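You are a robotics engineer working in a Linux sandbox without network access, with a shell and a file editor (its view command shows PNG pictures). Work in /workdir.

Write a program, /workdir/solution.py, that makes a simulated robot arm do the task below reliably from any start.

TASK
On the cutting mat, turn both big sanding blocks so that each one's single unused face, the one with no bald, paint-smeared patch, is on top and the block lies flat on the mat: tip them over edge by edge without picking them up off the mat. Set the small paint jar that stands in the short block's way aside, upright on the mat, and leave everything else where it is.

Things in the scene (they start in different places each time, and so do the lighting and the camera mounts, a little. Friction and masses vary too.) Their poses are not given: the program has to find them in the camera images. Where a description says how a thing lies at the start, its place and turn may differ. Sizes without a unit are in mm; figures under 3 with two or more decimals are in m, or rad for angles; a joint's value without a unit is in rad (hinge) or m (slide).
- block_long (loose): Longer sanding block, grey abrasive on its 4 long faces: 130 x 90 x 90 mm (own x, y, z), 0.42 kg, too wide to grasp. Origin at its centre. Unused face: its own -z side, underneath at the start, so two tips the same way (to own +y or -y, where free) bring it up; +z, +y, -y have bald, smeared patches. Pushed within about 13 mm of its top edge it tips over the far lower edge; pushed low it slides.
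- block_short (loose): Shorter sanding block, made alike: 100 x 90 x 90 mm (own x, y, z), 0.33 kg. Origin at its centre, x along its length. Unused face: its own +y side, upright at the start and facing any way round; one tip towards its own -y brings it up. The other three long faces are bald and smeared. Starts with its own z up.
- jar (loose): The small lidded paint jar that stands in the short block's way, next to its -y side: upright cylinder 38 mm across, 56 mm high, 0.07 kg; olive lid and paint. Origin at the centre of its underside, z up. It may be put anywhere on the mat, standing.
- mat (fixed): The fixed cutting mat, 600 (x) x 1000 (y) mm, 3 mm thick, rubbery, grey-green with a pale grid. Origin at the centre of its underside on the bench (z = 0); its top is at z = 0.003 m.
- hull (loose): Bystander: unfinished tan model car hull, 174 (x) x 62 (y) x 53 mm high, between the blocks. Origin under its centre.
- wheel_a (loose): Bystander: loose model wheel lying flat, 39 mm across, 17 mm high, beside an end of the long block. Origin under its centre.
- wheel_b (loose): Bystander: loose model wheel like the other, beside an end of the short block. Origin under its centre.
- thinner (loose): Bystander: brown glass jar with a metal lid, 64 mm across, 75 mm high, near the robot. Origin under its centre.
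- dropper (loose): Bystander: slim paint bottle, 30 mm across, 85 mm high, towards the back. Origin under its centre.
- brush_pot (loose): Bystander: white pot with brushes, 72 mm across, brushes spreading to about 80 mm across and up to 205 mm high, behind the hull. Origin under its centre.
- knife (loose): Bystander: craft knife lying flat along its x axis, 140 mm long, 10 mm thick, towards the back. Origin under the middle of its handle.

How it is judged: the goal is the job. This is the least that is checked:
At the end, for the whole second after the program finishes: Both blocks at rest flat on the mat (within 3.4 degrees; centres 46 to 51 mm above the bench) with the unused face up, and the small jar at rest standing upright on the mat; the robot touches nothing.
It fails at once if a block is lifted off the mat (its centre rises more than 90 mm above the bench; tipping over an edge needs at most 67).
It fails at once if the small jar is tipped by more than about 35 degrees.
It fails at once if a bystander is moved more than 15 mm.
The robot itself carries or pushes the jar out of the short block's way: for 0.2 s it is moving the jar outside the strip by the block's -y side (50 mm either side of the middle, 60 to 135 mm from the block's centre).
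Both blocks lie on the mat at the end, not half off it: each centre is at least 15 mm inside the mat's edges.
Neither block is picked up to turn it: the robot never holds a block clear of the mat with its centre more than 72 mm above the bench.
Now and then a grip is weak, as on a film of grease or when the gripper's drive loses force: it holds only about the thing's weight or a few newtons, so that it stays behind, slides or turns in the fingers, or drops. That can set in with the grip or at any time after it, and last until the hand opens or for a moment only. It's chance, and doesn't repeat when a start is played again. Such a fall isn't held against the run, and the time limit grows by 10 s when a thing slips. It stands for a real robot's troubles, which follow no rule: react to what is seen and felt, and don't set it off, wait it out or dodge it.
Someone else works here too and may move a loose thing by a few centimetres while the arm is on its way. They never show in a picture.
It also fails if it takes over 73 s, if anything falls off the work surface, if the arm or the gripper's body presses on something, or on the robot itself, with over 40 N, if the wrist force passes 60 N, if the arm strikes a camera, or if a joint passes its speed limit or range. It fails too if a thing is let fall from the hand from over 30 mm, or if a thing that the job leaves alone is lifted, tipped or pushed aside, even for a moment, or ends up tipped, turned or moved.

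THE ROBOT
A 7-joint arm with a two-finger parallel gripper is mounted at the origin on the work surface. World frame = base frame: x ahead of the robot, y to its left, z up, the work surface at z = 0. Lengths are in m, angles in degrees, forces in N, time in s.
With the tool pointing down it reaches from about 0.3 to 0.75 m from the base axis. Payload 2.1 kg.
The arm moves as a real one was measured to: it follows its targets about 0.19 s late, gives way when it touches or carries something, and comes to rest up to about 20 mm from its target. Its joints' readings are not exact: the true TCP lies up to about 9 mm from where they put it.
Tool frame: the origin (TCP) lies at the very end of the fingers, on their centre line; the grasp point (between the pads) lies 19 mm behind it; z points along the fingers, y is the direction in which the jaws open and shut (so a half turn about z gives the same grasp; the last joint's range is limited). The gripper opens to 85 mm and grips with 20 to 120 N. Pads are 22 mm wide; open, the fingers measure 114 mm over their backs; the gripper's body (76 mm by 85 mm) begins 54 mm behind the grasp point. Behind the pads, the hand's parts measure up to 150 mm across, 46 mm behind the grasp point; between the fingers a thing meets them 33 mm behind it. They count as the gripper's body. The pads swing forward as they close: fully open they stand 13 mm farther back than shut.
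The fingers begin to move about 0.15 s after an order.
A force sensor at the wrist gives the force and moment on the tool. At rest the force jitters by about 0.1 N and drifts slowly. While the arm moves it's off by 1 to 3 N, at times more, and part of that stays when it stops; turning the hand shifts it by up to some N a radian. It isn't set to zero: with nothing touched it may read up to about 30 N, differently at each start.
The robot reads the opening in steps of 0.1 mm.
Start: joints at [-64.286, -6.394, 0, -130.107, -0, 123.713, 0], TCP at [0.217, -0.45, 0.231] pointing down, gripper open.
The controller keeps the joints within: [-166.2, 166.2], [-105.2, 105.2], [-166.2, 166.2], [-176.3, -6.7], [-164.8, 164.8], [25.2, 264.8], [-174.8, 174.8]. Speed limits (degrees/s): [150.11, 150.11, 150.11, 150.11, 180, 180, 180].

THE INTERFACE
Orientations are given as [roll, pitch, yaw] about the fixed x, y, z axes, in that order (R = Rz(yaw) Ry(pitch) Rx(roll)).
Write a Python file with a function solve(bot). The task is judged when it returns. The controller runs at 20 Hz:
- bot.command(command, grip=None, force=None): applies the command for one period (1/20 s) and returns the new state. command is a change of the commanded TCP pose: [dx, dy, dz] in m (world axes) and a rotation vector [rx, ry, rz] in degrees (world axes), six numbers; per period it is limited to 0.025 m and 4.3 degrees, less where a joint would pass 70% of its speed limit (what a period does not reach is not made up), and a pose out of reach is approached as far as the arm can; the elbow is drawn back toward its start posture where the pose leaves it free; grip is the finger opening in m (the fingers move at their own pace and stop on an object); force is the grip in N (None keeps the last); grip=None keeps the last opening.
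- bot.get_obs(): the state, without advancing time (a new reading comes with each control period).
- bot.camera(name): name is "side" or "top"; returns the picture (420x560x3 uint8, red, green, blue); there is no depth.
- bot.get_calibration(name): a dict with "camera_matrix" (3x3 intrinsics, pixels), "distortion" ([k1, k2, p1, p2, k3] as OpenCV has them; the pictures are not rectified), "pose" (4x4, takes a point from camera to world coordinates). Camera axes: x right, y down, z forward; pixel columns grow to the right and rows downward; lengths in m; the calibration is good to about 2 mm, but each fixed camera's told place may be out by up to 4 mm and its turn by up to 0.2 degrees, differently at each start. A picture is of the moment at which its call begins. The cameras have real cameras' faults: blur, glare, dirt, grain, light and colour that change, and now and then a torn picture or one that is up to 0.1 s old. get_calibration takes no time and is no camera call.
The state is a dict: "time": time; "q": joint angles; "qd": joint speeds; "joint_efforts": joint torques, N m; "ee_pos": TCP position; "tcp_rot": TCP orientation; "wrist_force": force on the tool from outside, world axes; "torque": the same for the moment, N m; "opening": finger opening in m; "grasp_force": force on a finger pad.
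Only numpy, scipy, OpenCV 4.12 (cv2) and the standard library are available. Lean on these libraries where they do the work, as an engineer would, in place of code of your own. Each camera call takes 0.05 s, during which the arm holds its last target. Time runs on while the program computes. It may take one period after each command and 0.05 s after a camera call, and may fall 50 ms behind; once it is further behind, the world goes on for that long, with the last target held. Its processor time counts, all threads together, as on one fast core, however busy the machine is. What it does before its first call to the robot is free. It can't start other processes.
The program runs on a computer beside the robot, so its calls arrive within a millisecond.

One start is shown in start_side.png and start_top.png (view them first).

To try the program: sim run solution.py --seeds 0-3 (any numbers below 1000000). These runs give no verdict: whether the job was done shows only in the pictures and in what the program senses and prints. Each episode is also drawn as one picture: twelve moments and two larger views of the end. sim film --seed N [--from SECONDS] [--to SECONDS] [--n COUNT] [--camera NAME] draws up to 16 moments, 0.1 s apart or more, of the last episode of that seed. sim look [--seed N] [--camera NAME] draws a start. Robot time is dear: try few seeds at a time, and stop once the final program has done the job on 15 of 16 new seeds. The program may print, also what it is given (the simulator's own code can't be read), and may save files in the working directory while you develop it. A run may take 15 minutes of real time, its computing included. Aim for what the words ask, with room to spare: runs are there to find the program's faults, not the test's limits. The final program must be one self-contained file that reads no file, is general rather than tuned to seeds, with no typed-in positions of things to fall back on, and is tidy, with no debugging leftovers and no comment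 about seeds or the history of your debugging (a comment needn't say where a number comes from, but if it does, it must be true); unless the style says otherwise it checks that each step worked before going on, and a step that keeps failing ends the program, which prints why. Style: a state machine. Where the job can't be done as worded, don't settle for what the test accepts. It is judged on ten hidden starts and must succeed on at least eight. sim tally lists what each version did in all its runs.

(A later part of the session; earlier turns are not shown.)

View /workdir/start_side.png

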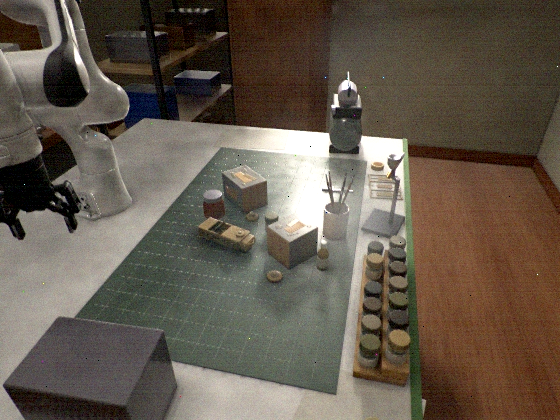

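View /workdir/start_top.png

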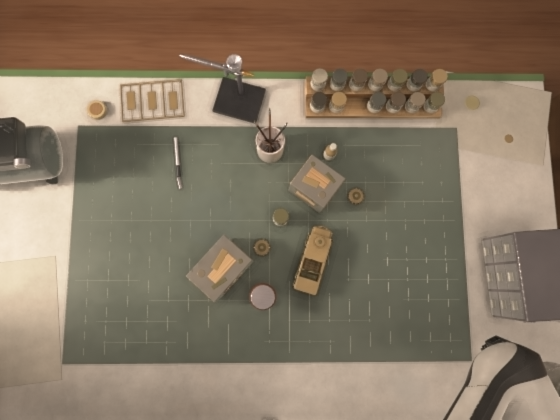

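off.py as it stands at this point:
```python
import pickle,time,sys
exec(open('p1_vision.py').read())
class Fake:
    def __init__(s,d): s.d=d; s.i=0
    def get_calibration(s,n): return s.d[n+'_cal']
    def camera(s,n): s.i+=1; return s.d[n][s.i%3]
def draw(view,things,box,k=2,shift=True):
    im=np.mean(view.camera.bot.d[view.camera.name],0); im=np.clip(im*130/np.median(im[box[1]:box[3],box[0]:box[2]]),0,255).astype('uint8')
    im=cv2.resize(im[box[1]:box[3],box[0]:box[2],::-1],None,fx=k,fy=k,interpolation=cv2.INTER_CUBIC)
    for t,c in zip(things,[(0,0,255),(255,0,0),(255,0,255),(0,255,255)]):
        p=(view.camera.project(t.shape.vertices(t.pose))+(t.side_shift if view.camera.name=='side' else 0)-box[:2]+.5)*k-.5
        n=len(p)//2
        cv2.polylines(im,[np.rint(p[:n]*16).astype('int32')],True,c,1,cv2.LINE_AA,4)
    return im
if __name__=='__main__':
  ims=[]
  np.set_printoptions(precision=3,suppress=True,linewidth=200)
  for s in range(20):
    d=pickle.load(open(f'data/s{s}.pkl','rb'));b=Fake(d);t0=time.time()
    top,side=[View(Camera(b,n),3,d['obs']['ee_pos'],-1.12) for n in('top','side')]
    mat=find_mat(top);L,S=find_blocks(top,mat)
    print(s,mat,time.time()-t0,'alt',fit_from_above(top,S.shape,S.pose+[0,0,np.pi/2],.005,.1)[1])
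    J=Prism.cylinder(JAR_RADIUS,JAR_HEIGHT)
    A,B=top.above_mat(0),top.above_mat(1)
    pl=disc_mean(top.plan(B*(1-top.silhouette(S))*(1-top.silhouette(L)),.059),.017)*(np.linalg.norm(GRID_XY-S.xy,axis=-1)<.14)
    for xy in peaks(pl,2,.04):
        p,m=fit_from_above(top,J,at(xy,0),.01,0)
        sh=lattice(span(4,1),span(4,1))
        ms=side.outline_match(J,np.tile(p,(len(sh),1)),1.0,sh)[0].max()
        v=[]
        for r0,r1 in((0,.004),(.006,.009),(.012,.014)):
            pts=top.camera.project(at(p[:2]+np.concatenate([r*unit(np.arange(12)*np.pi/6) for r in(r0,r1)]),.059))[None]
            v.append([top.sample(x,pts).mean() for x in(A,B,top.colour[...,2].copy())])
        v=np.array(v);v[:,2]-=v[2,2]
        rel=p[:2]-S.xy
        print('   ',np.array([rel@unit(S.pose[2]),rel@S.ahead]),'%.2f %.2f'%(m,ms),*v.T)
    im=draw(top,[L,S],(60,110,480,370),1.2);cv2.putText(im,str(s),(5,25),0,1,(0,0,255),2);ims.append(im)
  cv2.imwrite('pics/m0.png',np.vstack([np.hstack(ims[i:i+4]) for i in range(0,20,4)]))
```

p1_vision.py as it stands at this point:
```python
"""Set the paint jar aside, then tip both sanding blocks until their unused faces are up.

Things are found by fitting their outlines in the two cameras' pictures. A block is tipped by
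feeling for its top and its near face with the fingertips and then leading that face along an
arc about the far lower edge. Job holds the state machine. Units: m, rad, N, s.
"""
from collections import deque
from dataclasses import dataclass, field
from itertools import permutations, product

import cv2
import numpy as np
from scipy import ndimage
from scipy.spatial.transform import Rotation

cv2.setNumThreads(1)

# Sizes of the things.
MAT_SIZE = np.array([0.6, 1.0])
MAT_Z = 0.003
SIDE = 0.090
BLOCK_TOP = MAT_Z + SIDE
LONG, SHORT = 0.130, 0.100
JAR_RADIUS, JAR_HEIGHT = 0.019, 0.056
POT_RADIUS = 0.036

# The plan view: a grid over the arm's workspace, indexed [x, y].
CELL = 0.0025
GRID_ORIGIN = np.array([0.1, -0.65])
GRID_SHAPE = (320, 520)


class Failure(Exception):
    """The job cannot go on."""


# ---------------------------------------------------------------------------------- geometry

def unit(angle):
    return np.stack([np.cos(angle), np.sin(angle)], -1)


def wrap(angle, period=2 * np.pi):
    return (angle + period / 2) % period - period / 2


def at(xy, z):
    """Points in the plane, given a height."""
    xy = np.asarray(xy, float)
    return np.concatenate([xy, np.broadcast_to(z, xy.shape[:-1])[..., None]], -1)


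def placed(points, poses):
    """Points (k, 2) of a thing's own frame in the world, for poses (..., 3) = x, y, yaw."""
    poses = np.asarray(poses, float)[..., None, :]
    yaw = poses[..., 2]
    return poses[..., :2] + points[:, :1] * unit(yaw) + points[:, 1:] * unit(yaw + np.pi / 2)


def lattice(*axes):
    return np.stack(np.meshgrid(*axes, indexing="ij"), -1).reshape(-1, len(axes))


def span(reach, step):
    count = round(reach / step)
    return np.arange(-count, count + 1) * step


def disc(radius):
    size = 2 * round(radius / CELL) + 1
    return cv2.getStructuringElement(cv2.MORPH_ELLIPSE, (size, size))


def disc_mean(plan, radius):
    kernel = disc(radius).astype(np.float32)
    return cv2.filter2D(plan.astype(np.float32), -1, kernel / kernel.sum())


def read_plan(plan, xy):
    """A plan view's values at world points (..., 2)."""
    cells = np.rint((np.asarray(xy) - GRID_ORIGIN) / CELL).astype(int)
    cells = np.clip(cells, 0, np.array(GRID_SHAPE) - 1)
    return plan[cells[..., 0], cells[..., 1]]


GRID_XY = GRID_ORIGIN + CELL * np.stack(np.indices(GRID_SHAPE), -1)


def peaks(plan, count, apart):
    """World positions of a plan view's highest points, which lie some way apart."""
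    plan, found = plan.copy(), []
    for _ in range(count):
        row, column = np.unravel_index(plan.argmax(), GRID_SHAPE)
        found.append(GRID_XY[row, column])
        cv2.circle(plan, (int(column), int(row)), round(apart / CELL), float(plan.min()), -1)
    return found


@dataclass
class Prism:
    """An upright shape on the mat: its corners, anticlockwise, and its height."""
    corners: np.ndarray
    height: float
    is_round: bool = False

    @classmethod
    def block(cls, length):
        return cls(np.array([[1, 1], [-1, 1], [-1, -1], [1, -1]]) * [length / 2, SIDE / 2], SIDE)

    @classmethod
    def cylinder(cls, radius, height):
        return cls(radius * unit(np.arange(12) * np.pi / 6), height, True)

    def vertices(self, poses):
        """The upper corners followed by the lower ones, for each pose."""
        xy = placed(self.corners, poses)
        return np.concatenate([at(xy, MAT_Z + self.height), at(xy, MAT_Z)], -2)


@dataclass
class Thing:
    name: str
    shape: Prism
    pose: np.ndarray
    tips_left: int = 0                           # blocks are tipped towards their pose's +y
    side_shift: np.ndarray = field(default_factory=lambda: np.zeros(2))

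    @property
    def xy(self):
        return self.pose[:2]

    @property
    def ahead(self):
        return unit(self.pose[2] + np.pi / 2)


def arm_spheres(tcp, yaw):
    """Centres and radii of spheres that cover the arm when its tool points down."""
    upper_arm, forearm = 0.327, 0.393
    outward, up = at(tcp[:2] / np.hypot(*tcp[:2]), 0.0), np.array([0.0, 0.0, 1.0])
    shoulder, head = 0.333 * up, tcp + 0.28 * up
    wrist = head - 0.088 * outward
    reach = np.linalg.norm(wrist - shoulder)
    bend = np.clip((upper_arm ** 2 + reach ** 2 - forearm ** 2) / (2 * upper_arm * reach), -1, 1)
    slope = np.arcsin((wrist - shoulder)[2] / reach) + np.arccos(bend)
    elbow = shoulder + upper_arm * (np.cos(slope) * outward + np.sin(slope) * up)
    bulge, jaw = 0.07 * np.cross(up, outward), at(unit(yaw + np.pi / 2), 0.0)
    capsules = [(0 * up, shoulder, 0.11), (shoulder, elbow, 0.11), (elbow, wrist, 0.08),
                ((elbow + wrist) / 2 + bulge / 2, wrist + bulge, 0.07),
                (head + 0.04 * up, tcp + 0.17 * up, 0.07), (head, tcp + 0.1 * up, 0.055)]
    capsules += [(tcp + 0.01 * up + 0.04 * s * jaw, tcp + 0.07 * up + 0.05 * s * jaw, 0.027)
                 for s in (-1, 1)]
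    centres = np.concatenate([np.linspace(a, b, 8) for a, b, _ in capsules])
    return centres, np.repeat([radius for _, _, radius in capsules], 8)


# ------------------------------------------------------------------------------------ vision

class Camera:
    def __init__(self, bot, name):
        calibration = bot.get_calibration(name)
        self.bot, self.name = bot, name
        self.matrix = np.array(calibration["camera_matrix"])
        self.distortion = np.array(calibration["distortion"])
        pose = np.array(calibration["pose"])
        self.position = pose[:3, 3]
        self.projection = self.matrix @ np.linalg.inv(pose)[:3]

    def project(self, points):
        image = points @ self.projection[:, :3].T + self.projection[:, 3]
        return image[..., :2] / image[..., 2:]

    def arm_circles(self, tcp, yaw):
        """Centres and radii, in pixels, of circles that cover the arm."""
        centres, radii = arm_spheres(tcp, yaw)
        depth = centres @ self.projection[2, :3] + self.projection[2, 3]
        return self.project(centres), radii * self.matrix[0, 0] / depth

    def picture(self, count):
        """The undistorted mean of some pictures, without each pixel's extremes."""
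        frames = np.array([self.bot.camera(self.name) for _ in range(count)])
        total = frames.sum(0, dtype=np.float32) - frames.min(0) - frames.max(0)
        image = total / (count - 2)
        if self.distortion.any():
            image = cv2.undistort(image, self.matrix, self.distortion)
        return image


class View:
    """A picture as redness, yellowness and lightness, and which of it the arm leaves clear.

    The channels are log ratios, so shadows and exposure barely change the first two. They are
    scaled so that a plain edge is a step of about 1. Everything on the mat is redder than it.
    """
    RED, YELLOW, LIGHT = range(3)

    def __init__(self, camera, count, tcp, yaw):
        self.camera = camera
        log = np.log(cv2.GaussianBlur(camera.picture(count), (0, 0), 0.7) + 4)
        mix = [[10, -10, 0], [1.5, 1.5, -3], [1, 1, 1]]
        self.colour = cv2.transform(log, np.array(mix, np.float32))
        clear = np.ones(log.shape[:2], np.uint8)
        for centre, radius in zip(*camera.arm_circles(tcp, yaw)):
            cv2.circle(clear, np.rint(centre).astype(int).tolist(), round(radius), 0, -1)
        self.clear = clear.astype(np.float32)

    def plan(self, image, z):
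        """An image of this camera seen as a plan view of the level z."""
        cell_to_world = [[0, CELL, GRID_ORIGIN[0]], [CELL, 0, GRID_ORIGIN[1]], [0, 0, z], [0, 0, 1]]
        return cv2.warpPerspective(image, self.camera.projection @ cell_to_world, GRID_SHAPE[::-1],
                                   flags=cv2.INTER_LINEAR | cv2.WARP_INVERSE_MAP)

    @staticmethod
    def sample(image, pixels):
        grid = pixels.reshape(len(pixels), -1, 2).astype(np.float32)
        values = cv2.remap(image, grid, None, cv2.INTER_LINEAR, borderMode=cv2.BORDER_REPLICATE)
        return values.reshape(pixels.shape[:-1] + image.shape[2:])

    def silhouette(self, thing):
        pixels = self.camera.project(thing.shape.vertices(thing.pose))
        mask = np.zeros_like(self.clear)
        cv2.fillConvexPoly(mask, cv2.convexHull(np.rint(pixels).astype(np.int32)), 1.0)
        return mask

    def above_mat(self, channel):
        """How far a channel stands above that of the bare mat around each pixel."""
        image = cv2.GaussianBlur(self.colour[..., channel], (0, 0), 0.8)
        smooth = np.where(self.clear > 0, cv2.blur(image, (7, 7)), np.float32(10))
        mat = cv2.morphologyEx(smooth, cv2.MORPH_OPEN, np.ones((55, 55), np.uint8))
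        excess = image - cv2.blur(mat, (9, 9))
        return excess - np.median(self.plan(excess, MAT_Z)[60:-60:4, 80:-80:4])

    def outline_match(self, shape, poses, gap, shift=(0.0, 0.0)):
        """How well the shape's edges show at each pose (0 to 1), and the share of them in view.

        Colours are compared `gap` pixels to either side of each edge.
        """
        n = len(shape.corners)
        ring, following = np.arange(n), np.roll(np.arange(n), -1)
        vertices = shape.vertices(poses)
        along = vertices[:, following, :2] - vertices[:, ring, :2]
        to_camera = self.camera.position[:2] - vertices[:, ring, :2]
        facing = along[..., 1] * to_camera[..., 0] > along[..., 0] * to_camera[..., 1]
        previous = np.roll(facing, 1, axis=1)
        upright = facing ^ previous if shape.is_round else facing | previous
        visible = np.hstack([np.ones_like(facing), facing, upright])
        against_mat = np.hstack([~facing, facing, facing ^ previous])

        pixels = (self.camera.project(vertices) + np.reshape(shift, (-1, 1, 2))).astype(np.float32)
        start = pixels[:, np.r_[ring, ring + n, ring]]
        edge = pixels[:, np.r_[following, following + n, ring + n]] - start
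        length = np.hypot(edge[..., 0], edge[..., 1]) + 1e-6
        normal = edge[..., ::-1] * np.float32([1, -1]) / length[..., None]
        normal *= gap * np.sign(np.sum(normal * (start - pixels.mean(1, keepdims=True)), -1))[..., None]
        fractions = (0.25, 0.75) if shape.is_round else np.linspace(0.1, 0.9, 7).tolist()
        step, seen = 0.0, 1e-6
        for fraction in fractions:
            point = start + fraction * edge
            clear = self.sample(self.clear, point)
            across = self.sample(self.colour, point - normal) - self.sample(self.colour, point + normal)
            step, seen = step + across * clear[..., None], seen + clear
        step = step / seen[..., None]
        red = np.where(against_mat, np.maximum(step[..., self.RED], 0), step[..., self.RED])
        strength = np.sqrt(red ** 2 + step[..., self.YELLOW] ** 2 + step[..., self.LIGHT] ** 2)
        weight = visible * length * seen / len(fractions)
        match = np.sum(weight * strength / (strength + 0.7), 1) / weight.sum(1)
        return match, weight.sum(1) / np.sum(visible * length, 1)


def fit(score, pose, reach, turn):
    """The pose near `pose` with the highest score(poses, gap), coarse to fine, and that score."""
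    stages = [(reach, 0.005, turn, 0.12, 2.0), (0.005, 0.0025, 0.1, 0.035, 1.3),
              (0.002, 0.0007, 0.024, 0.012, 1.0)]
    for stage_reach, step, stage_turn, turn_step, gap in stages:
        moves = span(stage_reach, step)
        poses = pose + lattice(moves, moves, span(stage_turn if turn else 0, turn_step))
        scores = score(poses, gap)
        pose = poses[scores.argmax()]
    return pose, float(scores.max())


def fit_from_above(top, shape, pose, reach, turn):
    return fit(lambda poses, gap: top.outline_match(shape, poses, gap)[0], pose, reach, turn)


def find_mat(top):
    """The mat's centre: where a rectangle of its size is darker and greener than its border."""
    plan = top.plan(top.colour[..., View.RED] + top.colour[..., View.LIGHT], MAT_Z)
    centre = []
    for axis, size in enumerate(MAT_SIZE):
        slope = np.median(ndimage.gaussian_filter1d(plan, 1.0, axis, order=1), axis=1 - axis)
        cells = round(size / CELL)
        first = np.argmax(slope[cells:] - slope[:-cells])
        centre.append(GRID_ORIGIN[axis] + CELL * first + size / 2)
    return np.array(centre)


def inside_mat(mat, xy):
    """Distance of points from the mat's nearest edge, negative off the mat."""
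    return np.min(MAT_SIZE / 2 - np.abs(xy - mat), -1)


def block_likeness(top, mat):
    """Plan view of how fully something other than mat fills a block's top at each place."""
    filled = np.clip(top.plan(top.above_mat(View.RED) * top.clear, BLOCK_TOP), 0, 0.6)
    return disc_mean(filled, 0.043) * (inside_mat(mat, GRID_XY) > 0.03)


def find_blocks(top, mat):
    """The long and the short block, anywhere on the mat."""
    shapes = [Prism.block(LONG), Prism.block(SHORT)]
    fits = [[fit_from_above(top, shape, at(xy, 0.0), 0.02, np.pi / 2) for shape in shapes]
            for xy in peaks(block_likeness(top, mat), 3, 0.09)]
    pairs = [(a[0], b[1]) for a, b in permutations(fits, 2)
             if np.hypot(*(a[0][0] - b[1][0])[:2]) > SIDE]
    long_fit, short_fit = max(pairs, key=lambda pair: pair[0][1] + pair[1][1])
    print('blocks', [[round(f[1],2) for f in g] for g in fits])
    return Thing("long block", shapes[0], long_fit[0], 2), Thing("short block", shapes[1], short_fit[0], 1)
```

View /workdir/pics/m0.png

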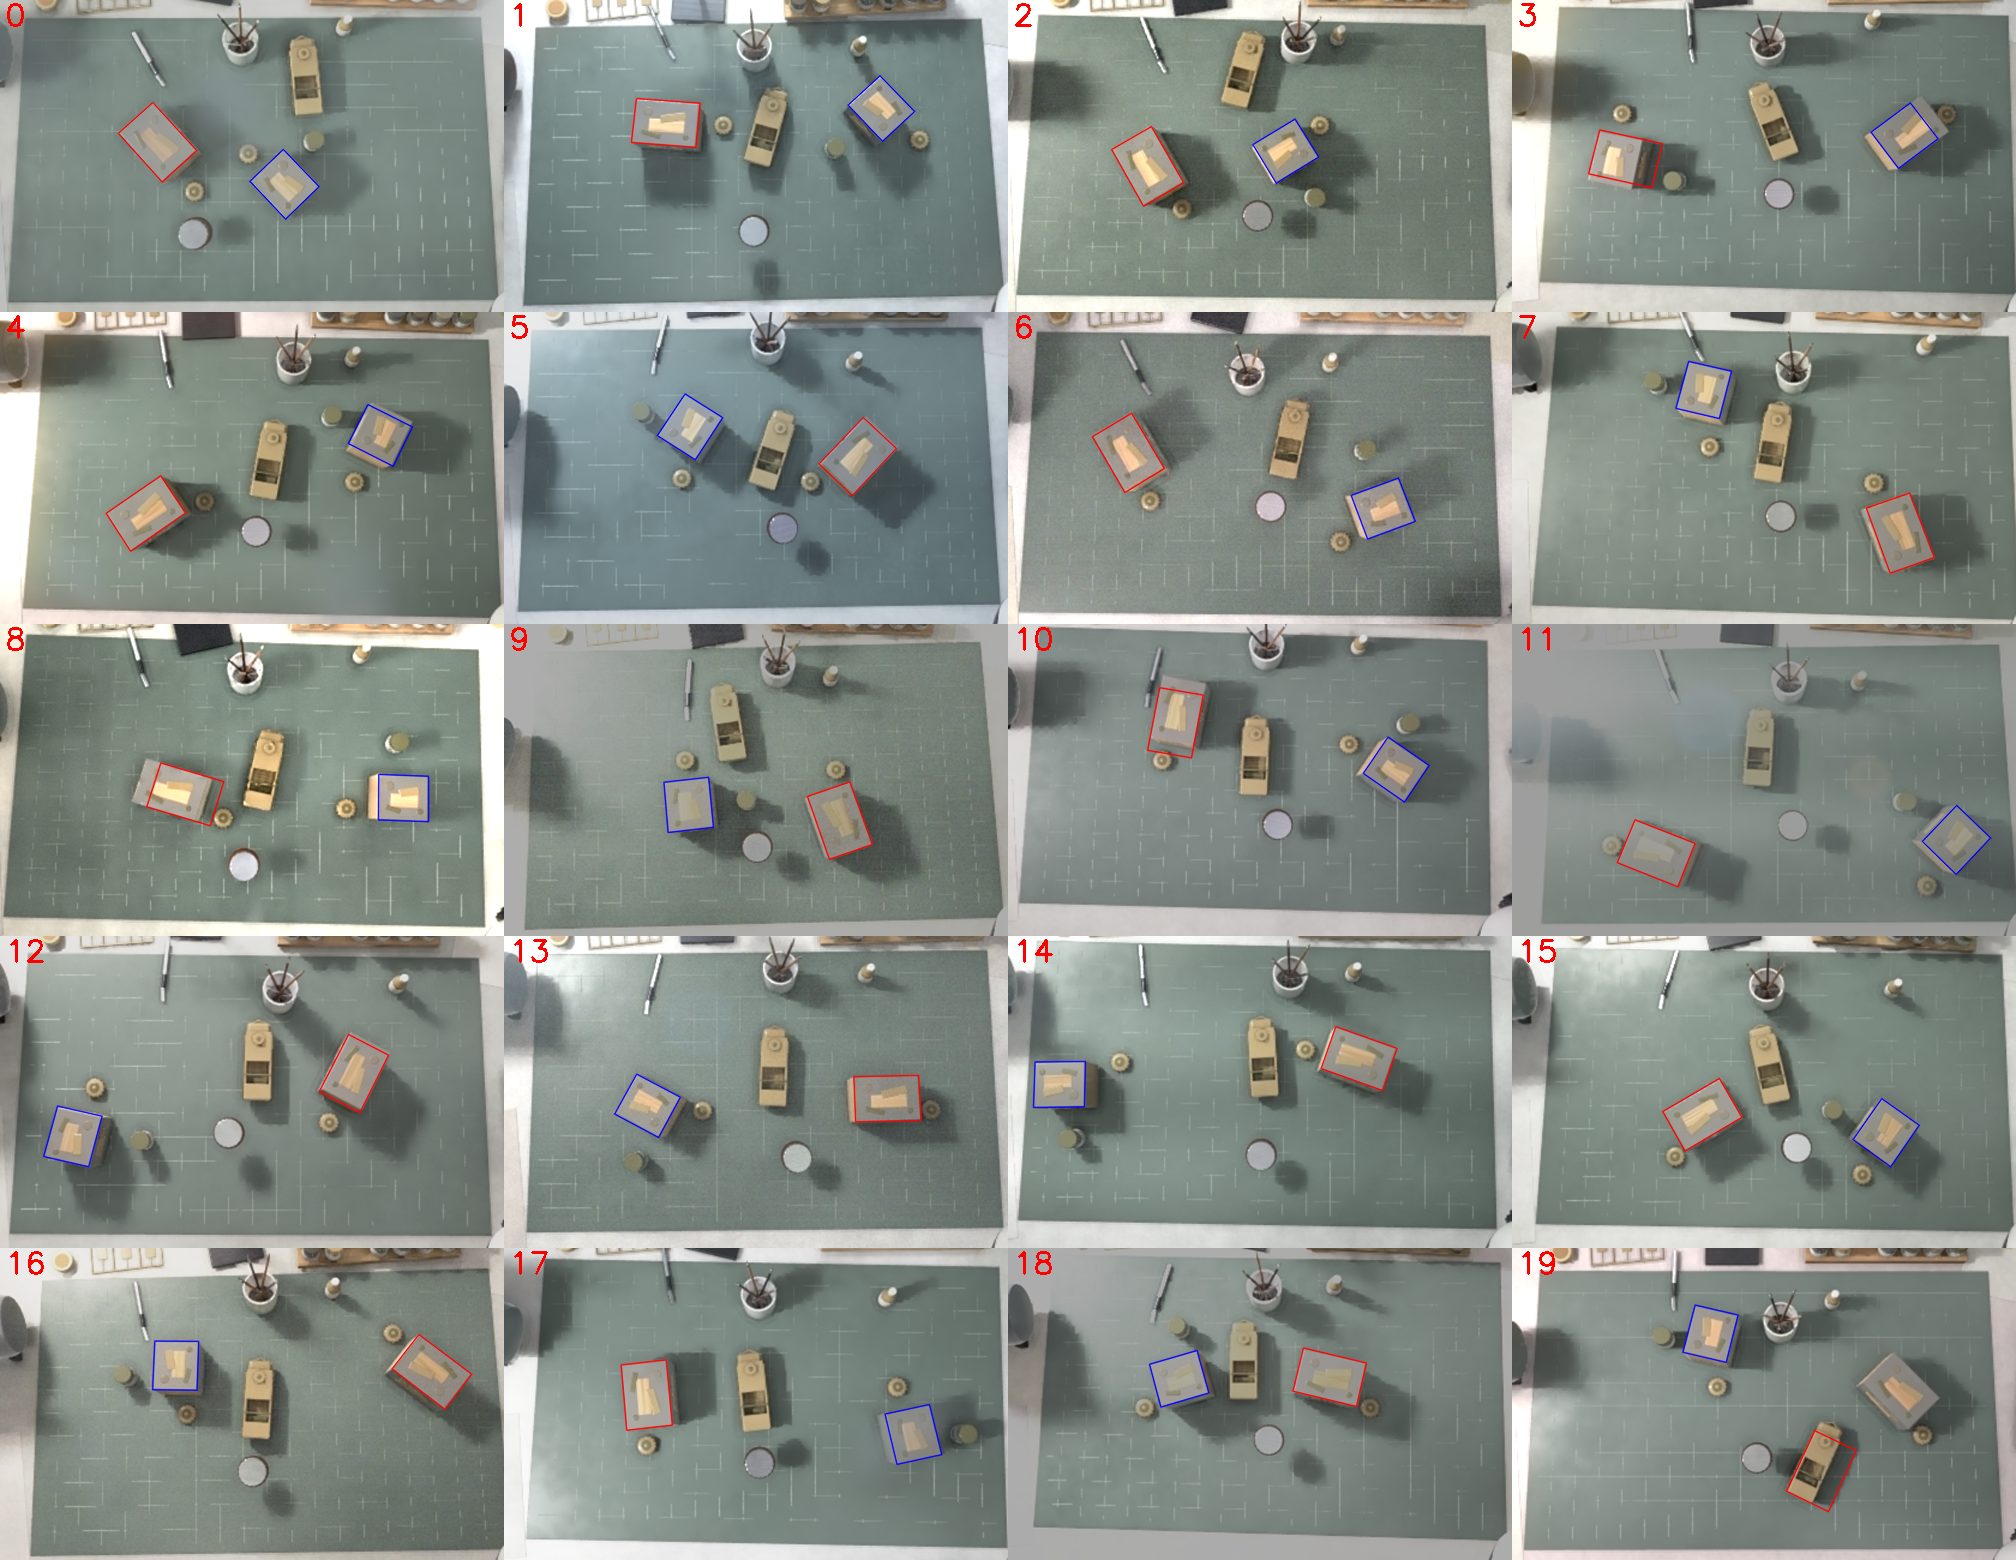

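```bash
cd /workdir; python3 - <<'E'
s=open('p1_vision.py').read()
s=s.replace("from itertools import permutations, product","from functools import cached_property\nfrom itertools import permutations, product")
s=s.replace('''    def above_mat(self, channel):
        """How far a channel stands above that of the bare mat around each pixel."""
        image = cv2.GaussianBlur(self.colour[..., channel], (0, 0), 0.8)
        smooth = np.where(self.clear > 0, cv2.blur(image, (7, 7)), np.float32(10))
        mat = cv2.morphologyEx(smooth, cv2.MORPH_OPEN, np.ones((55, 55), np.uint8))
        excess = image - cv2.blur(mat, (9, 9))
        return excess - np.median(self.plan(excess, MAT_Z)[60:-60:4, 80:-80:4])
''','''    def sample_top(self, image, shape, points, poses):
        """An image's values at points of the shape's top face, for each pose."""
        return self.sample(image, self.camera.project(at(placed(points, poses), MAT_Z + shape.height)))

    def above_mat(self, channel):
        """How far a channel stands above that of the bare mat around each pixel."""
        image = cv2.GaussianBlur(self.colour[..., channel], (0, 0), 0.8)
        smooth = np.where(self.clear > 0, cv2.blur(image, (7, 7)), np.float32(10))
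        mat = cv2.morphologyEx(smooth, cv2.MORPH_OPEN, np.ones((55, 55), np.uint8))
        excess = image - cv2.blur(mat, (9, 9))
        return excess - np.median(excess[::4, ::4][np.abs(excess[::4, ::4]) < 0.4])

    @cached_property
    def red(self):
        return self.above_mat(self.RED)

    @cached_property
    def yellow(self):
        return self.above_mat(self.YELLOW)

    @cached_property
    def grey(self):
        """How much each pixel looks like abrasive (0 to 1): not mat, and not tan or olive."""
        tint = self.yellow / np.maximum(self.red, 0.3)
        return np.clip(self.red / 0.5, 0, 1) * np.clip((0.5 - tint) / 0.2, 0, 1)
''')
s=s.replace("match = np.sum(weight * strength / (strength + 0.7), 1) / weight.sum(1)","match = (np.sum(weight * np.sqrt(strength / (strength + 0.7)), 1) / weight.sum(1)) ** 2")
i=s.index('def fit_from_above'); j=s.index('def find_mat')
s=s[:i]+'''def fit_block(top, shape, pose, reach, turn):
    """Fit a block by its edges and by the grey rim of its top face."""
    inner = shape.corners - 0.006 * np.sign(shape.corners)
    rim = np.linspace(inner, np.roll(inner, 1, axis=0), 5, endpoint=False).reshape(-1, 2)

    def score(poses, gap):
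        rim_match = top.sample_top(top.grey, shape, rim, poses).mean(1)
        return top.outline_match(shape, poses, gap)[0] * rim_match
    return fit(score, pose, reach, turn)


def fit_jar(top, shape, xy, reach):
    """Fit the jar by its edges and its lid, which is evenly olive where a wheel has a dark ring."""
    circle = unit(np.arange(8) * np.pi / 4)
    lid, around = np.vstack([[0, 0], 0.006 * circle, 0.012 * circle]), 0.028 * circle

    def score(poses, gap):
        colour = top.sample_top(top.colour, shape, lid, poses)
        outside = top.sample_top(top.colour, shape, around, poses)
        olive = colour[..., View.YELLOW].mean(1) - outside[..., View.YELLOW].mean(1)
        even = 1 / (1 + (colour[..., View.LIGHT].std(1) / 0.12) ** 2)
        return top.outline_match(shape, poses, gap)[0] * np.clip(olive / 0.4, 0, 1) * even
    return fit(score, at(xy, 0.0), reach, 0)


'''+s[j:]
i=s.index('def block_likeness')
s=s[:i]+'''def block_likeness(top, mat):
    """Plan view that peaks near the middle of the blocks' tops."""
    filled = top.plan(np.clip(top.red / 0.5, 0, 1) * top.clear, BLOCK_TOP)
    grey = top.plan(top.grey * top.clear, BLOCK_TOP)
    return disc_mean(filled, 0.043) * disc_mean(grey, 0.07) * (inside_mat(mat, GRID_XY) > 0.03)


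def find_blocks(top, mat):
    """The long and the short block, anywhere on the mat."""
    shapes = [Prism.block(LONG), Prism.block(SHORT)]
    fits = [[fit_block(top, shape, at(xy, 0.0), 0.03, np.pi / 2) for shape in shapes]
            for xy in peaks(block_likeness(top, mat), 3, 0.1)]
    pairs = [(a[0], b[1]) for a, b in permutations(fits, 2)]
    (long_pose, long_match), (short_pose, short_match) = max(pairs, key=lambda p: p[0][1] + p[1][1])
    if min(long_match, short_match) < MIN_MATCH:
        raise Failure("cannot make out both blocks")
    print('blocks', [[round(f[1],2) for f in g] for g in fits])
    return Thing("long block", shapes[0], long_pose, 2), Thing("short block", shapes[1], short_pose, 1)


def find_jar(top, block):
    """The jar beside one of the short block's long faces; turns the block's pose towards it."""
    shape = Prism.cylinder(JAR_RADIUS, JAR_HEIGHT)
    fits = [fit_jar(top, shape, block.xy + side * 0.105 * block.ahead, 0.055) for side in (1, -1)]
    print('jar',[round(f[1],2) for f in fits],[round(fit_jar(top, shape, block.xy + side * 0.105 * unit(block.pose[2]), 0.055)[1],2) for side in (1, -1)])
    pose, match = max(fits, key=lambda found: found[1])
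    if match < MIN_MATCH:
        raise Failure("cannot make out the jar beside the short block")
    if (pose[:2] - block.xy) @ block.ahead < 0:
        block.pose[2] += np.pi
    return Thing("jar", shape, pose)
'''
s=s.replace('''

class Failure''','''
MIN_MATCH = 0.15          # a fit that scores less has not found its thing


class Failure''')
open('p1_vision.py','w').write(s)
s=open('off.py').read()
i=s.index("    print(s,mat");j=s.index("    im=draw")
s=s[:i]+'''    J=find_jar(top,S)
    print(s,mat,time.time()-t0,'alt',fit_block(top,S.shape,S.pose+[0,0,np.pi/2],.005,.1)[1])
    for t in (L,S,J):
        sh=lattice(span(4,.5),span(4,.5));m=side.outline_match(t.shape,np.tile(t.pose,(len(sh),1)),1.0,sh)[0]
        print('   ',sh[m.argmax()],'%.2f'%m.max(),end='')
    print()
    r2.append(np.clip(cv2.merge([top.grey*255,top.red*150,top.yellow*255])[110:370,60:480],0,255).astype('uint8'))
'''+s[j:].replace('[L,S]','[L,S,J]')+"  cv2.imwrite('pics/m1.png',np.vstack([np.hstack(r2[i:i+4]) for i in range(0,20,4)]))\n"
s=s.replace("ims=[]","ims=[];r2=[]")
open('off.py','w').write(s)
E
python3 off.py
```

View /workdir/pics/m0.png

View /workdir/pics/m1.png

```text
blocks [[0.5, 0.46], [0.26, 0.27], [0.37, 0.54]]
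jar [0.0, 0.5] [0.23, 0.12]
0 [0.505 0.002] 0.4692513942718506 alt 0.3264423906803131
    [-1.5  0. ] 0.73    [-1.5  0. ] 0.70    [-1.5  0. ] 0.60
blocks [[0.53, 0.48], [0.26, 0.26], [0.33, 0.54]]
jar [0.45, 0.09] [0.04, 0.09]
1 [0.497 0.007] 0.44083666801452637 alt 0.39183908700942993
    [0.5 2. ] 0.66    [0.5 3. ] 0.64    [1. 3.] 0.48
blocks [[0.55, 0.51], [0.41, 0.61], [0.28, 0.28]]
jar [0.36, 0.51] [0.06, 0.01]
2 [0.505 0.   ] 0.4448378086090088 alt 0.4389215111732483
    [-1.   0.5] 0.71    [-0.5  0. ] 0.76    [-1.   0.5] 0.59
blocks [[0.28, 0.49], [0.56, 0.49], [0.23, 0.22]]
jar [0.01, 0.58] [0.14, 0.01]
3 [ 0.5   -0.003] 0.434814453125 alt 0.3195606470108032
    [0.5 0. ] 0.74    [0.  1.5] 0.75    [1.  0.5] 0.66
blocks [[0.26, 0.27], [0.54, 0.49], [0.36, 0.54]]
jar [0.48, 0.0] [0.06, 0.09]
4 [0.497 0.   ] 0.4361858367919922 alt 0.44821932911872864
    [-1.   0.5] 0.66    [0. 1.] 0.80    [0.5 0. ] 0.71
blocks [[0.35, 0.36], [0.52, 0.46], [0.3, 0.53]]
jar [0.4, 0.44] [0.11, 0.14]
5 [0.5 0. ] 0.4411334991455078 alt 0.39062538743019104
    [-0.5  0. ] 0.70    [0. 0.] 0.64    [0.5 4. ] 0.58
blocks [[0.48, 0.43], [0.34, 0.55], [0.17, 0.18]]
jar [0.47, 0.01] [0.02, 0.15]
6 [ 0.497 -0.003] 0.43390440940856934 alt 0.3744256794452667
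    [1.5 0.5] 0.69    [ 2.  -0.5] 0.59    [1.5 0.5] 0.61
blocks [[0.49, 0.43], [0.33, 0.53], [0.23, 0.22]]
jar [0.45, 0.16] [0.04, 0.12]
7 [ 0.497 -0.003] 0.4228200912475586 alt 0.37955817580223083
    [-1.  -0.5] 0.63    [-0.5 -0.5] 0.56    [2.  3.5] 0.51
blocks [[0.54, 0.46], [0.42, 0.58], [0.31, 0.27]]
jar [0.41, 0.0] [0.02, 0.1]
8 [ 0.5   -0.003] 0.4242405891418457 alt 0.41803738474845886
    [-1.  1.] 0.69    [0. 0.] 0.64    [0.  1.5] 0.55
blocks [[0.5, 0.38], [0.31, 0.52], [0.27, 0.28]]
jar [0.01, 0.53] [0.17, 0.02]
9 [0.505 0.002] 0.4226083755493164 alt 0.3682590126991272
    [-2.5 -0.5] 0.70    [-3.  -0.5] 0.63    [-2.  -0.5] 0.67
blocks [[0.26, 0.25], [0.51, 0.43], [0.27, 0.48]]
jar [0.0, 0.46] [0.11, 0.07]
10 [0.5 0. ] 0.4241025447845459 alt 0.38365522027015686
    [ 0.5 -1.5] 0.58    [ 0.5 -2.5] 0.52    [ 0.5 -2.5] 0.44
blocks [[0.19, 0.38], [0.42, 0.33], [0.12, 0.14]]
jar [0.34, 0.02] [0.05, 0.16]
11 [0.495 0.   ] 0.42109036445617676 alt 0.30069127678871155
    [ 1.  -0.5] 0.67    [ 2.  -0.5] 0.66    [1. 0.] 0.64
blocks [[0.54, 0.49], [0.36, 0.54], [0.23, 0.23]]
jar [0.01, 0.43] [0.08, 0.0]
12 [0.5   0.002] 0.4267849922180176 alt 0.36946889758110046
    [-2.   0.5] 0.73    [-3.  0.] 0.66    [-2.  0.] 0.67
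blocks [[0.23, 0.24], [0.57, 0.48], [0.31, 0.49]]
jar [0.41, 0.01] [0.08, 0.05]
13 [0.502 0.   ] 0.4286003112792969 alt 0.33643433451652527
    [-2. -1.] 0.70    [-1.5  0. ] 0.71    [-2.  0.] 0.71
blocks [[0.52, 0.45], [0.39, 0.57], [0.24, 0.22]]
jar [0.0, 0.45] [0.13, 0.02]
14 [0.497 0.002] 0.4272327423095703 alt 0.38188260793685913
    [0.  1.5] 0.67    [-0.5  2. ] 0.57    [-0.5  2. ] 0.58
blocks [[0.53, 0.48], [0.27, 0.49], [0.25, 0.26]]
jar [0.48, 0.01] [0.13, 0.12]
15 [0.5   0.002] 0.42633748054504395 alt 0.42460745573043823
    [-0.5  0. ] 0.56    [0.  0.5] 0.71    [0.5 0.5] 0.64
blocks [[0.33, 0.32], [0.54, 0.45], [0.29, 0.51]]
jar [0.39, 0.22] [0.01, 0.09]
16 [ 0.497 -0.005] 0.42194652557373047 alt 0.3597383499145508
    [1.  0.5] 0.62    [-0.5  0. ] 0.69    [ 0. -4.] 0.41
blocks [[0.22, 0.38], [0.51, 0.43], [0.27, 0.22]]
jar [0.01, 0.48] [0.12, 0.0]
17 [0.495 0.005] 0.43166208267211914 alt 0.2628517746925354
    [1. 1.] 0.57    [0.5 1. ] 0.63    [0.5 2. ] 0.63
blocks [[0.53, 0.36], [0.3, 0.51], [0.22, 0.2]]
jar [0.43, 0.0] [0.23, 0.13]
18 [0.5   0.002] 0.4391481876373291 alt 0.3748135268688202
    [ 0. -1.] 0.62    [-0.5 -1. ] 0.59    [-0.5 -1. ] 0.61
blocks [[0.51, 0.42], [0.26, 0.53], [0.16, 0.13]]
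jar [0.46, 0.03] [0.04, 0.13]
19 [0.502 0.005] 0.4413187503814697 alt 0.4102650582790375
    [-2.5  1.5] 0.75    [-0.5  0. ] 0.61    [-2.  0.] 0.61
```

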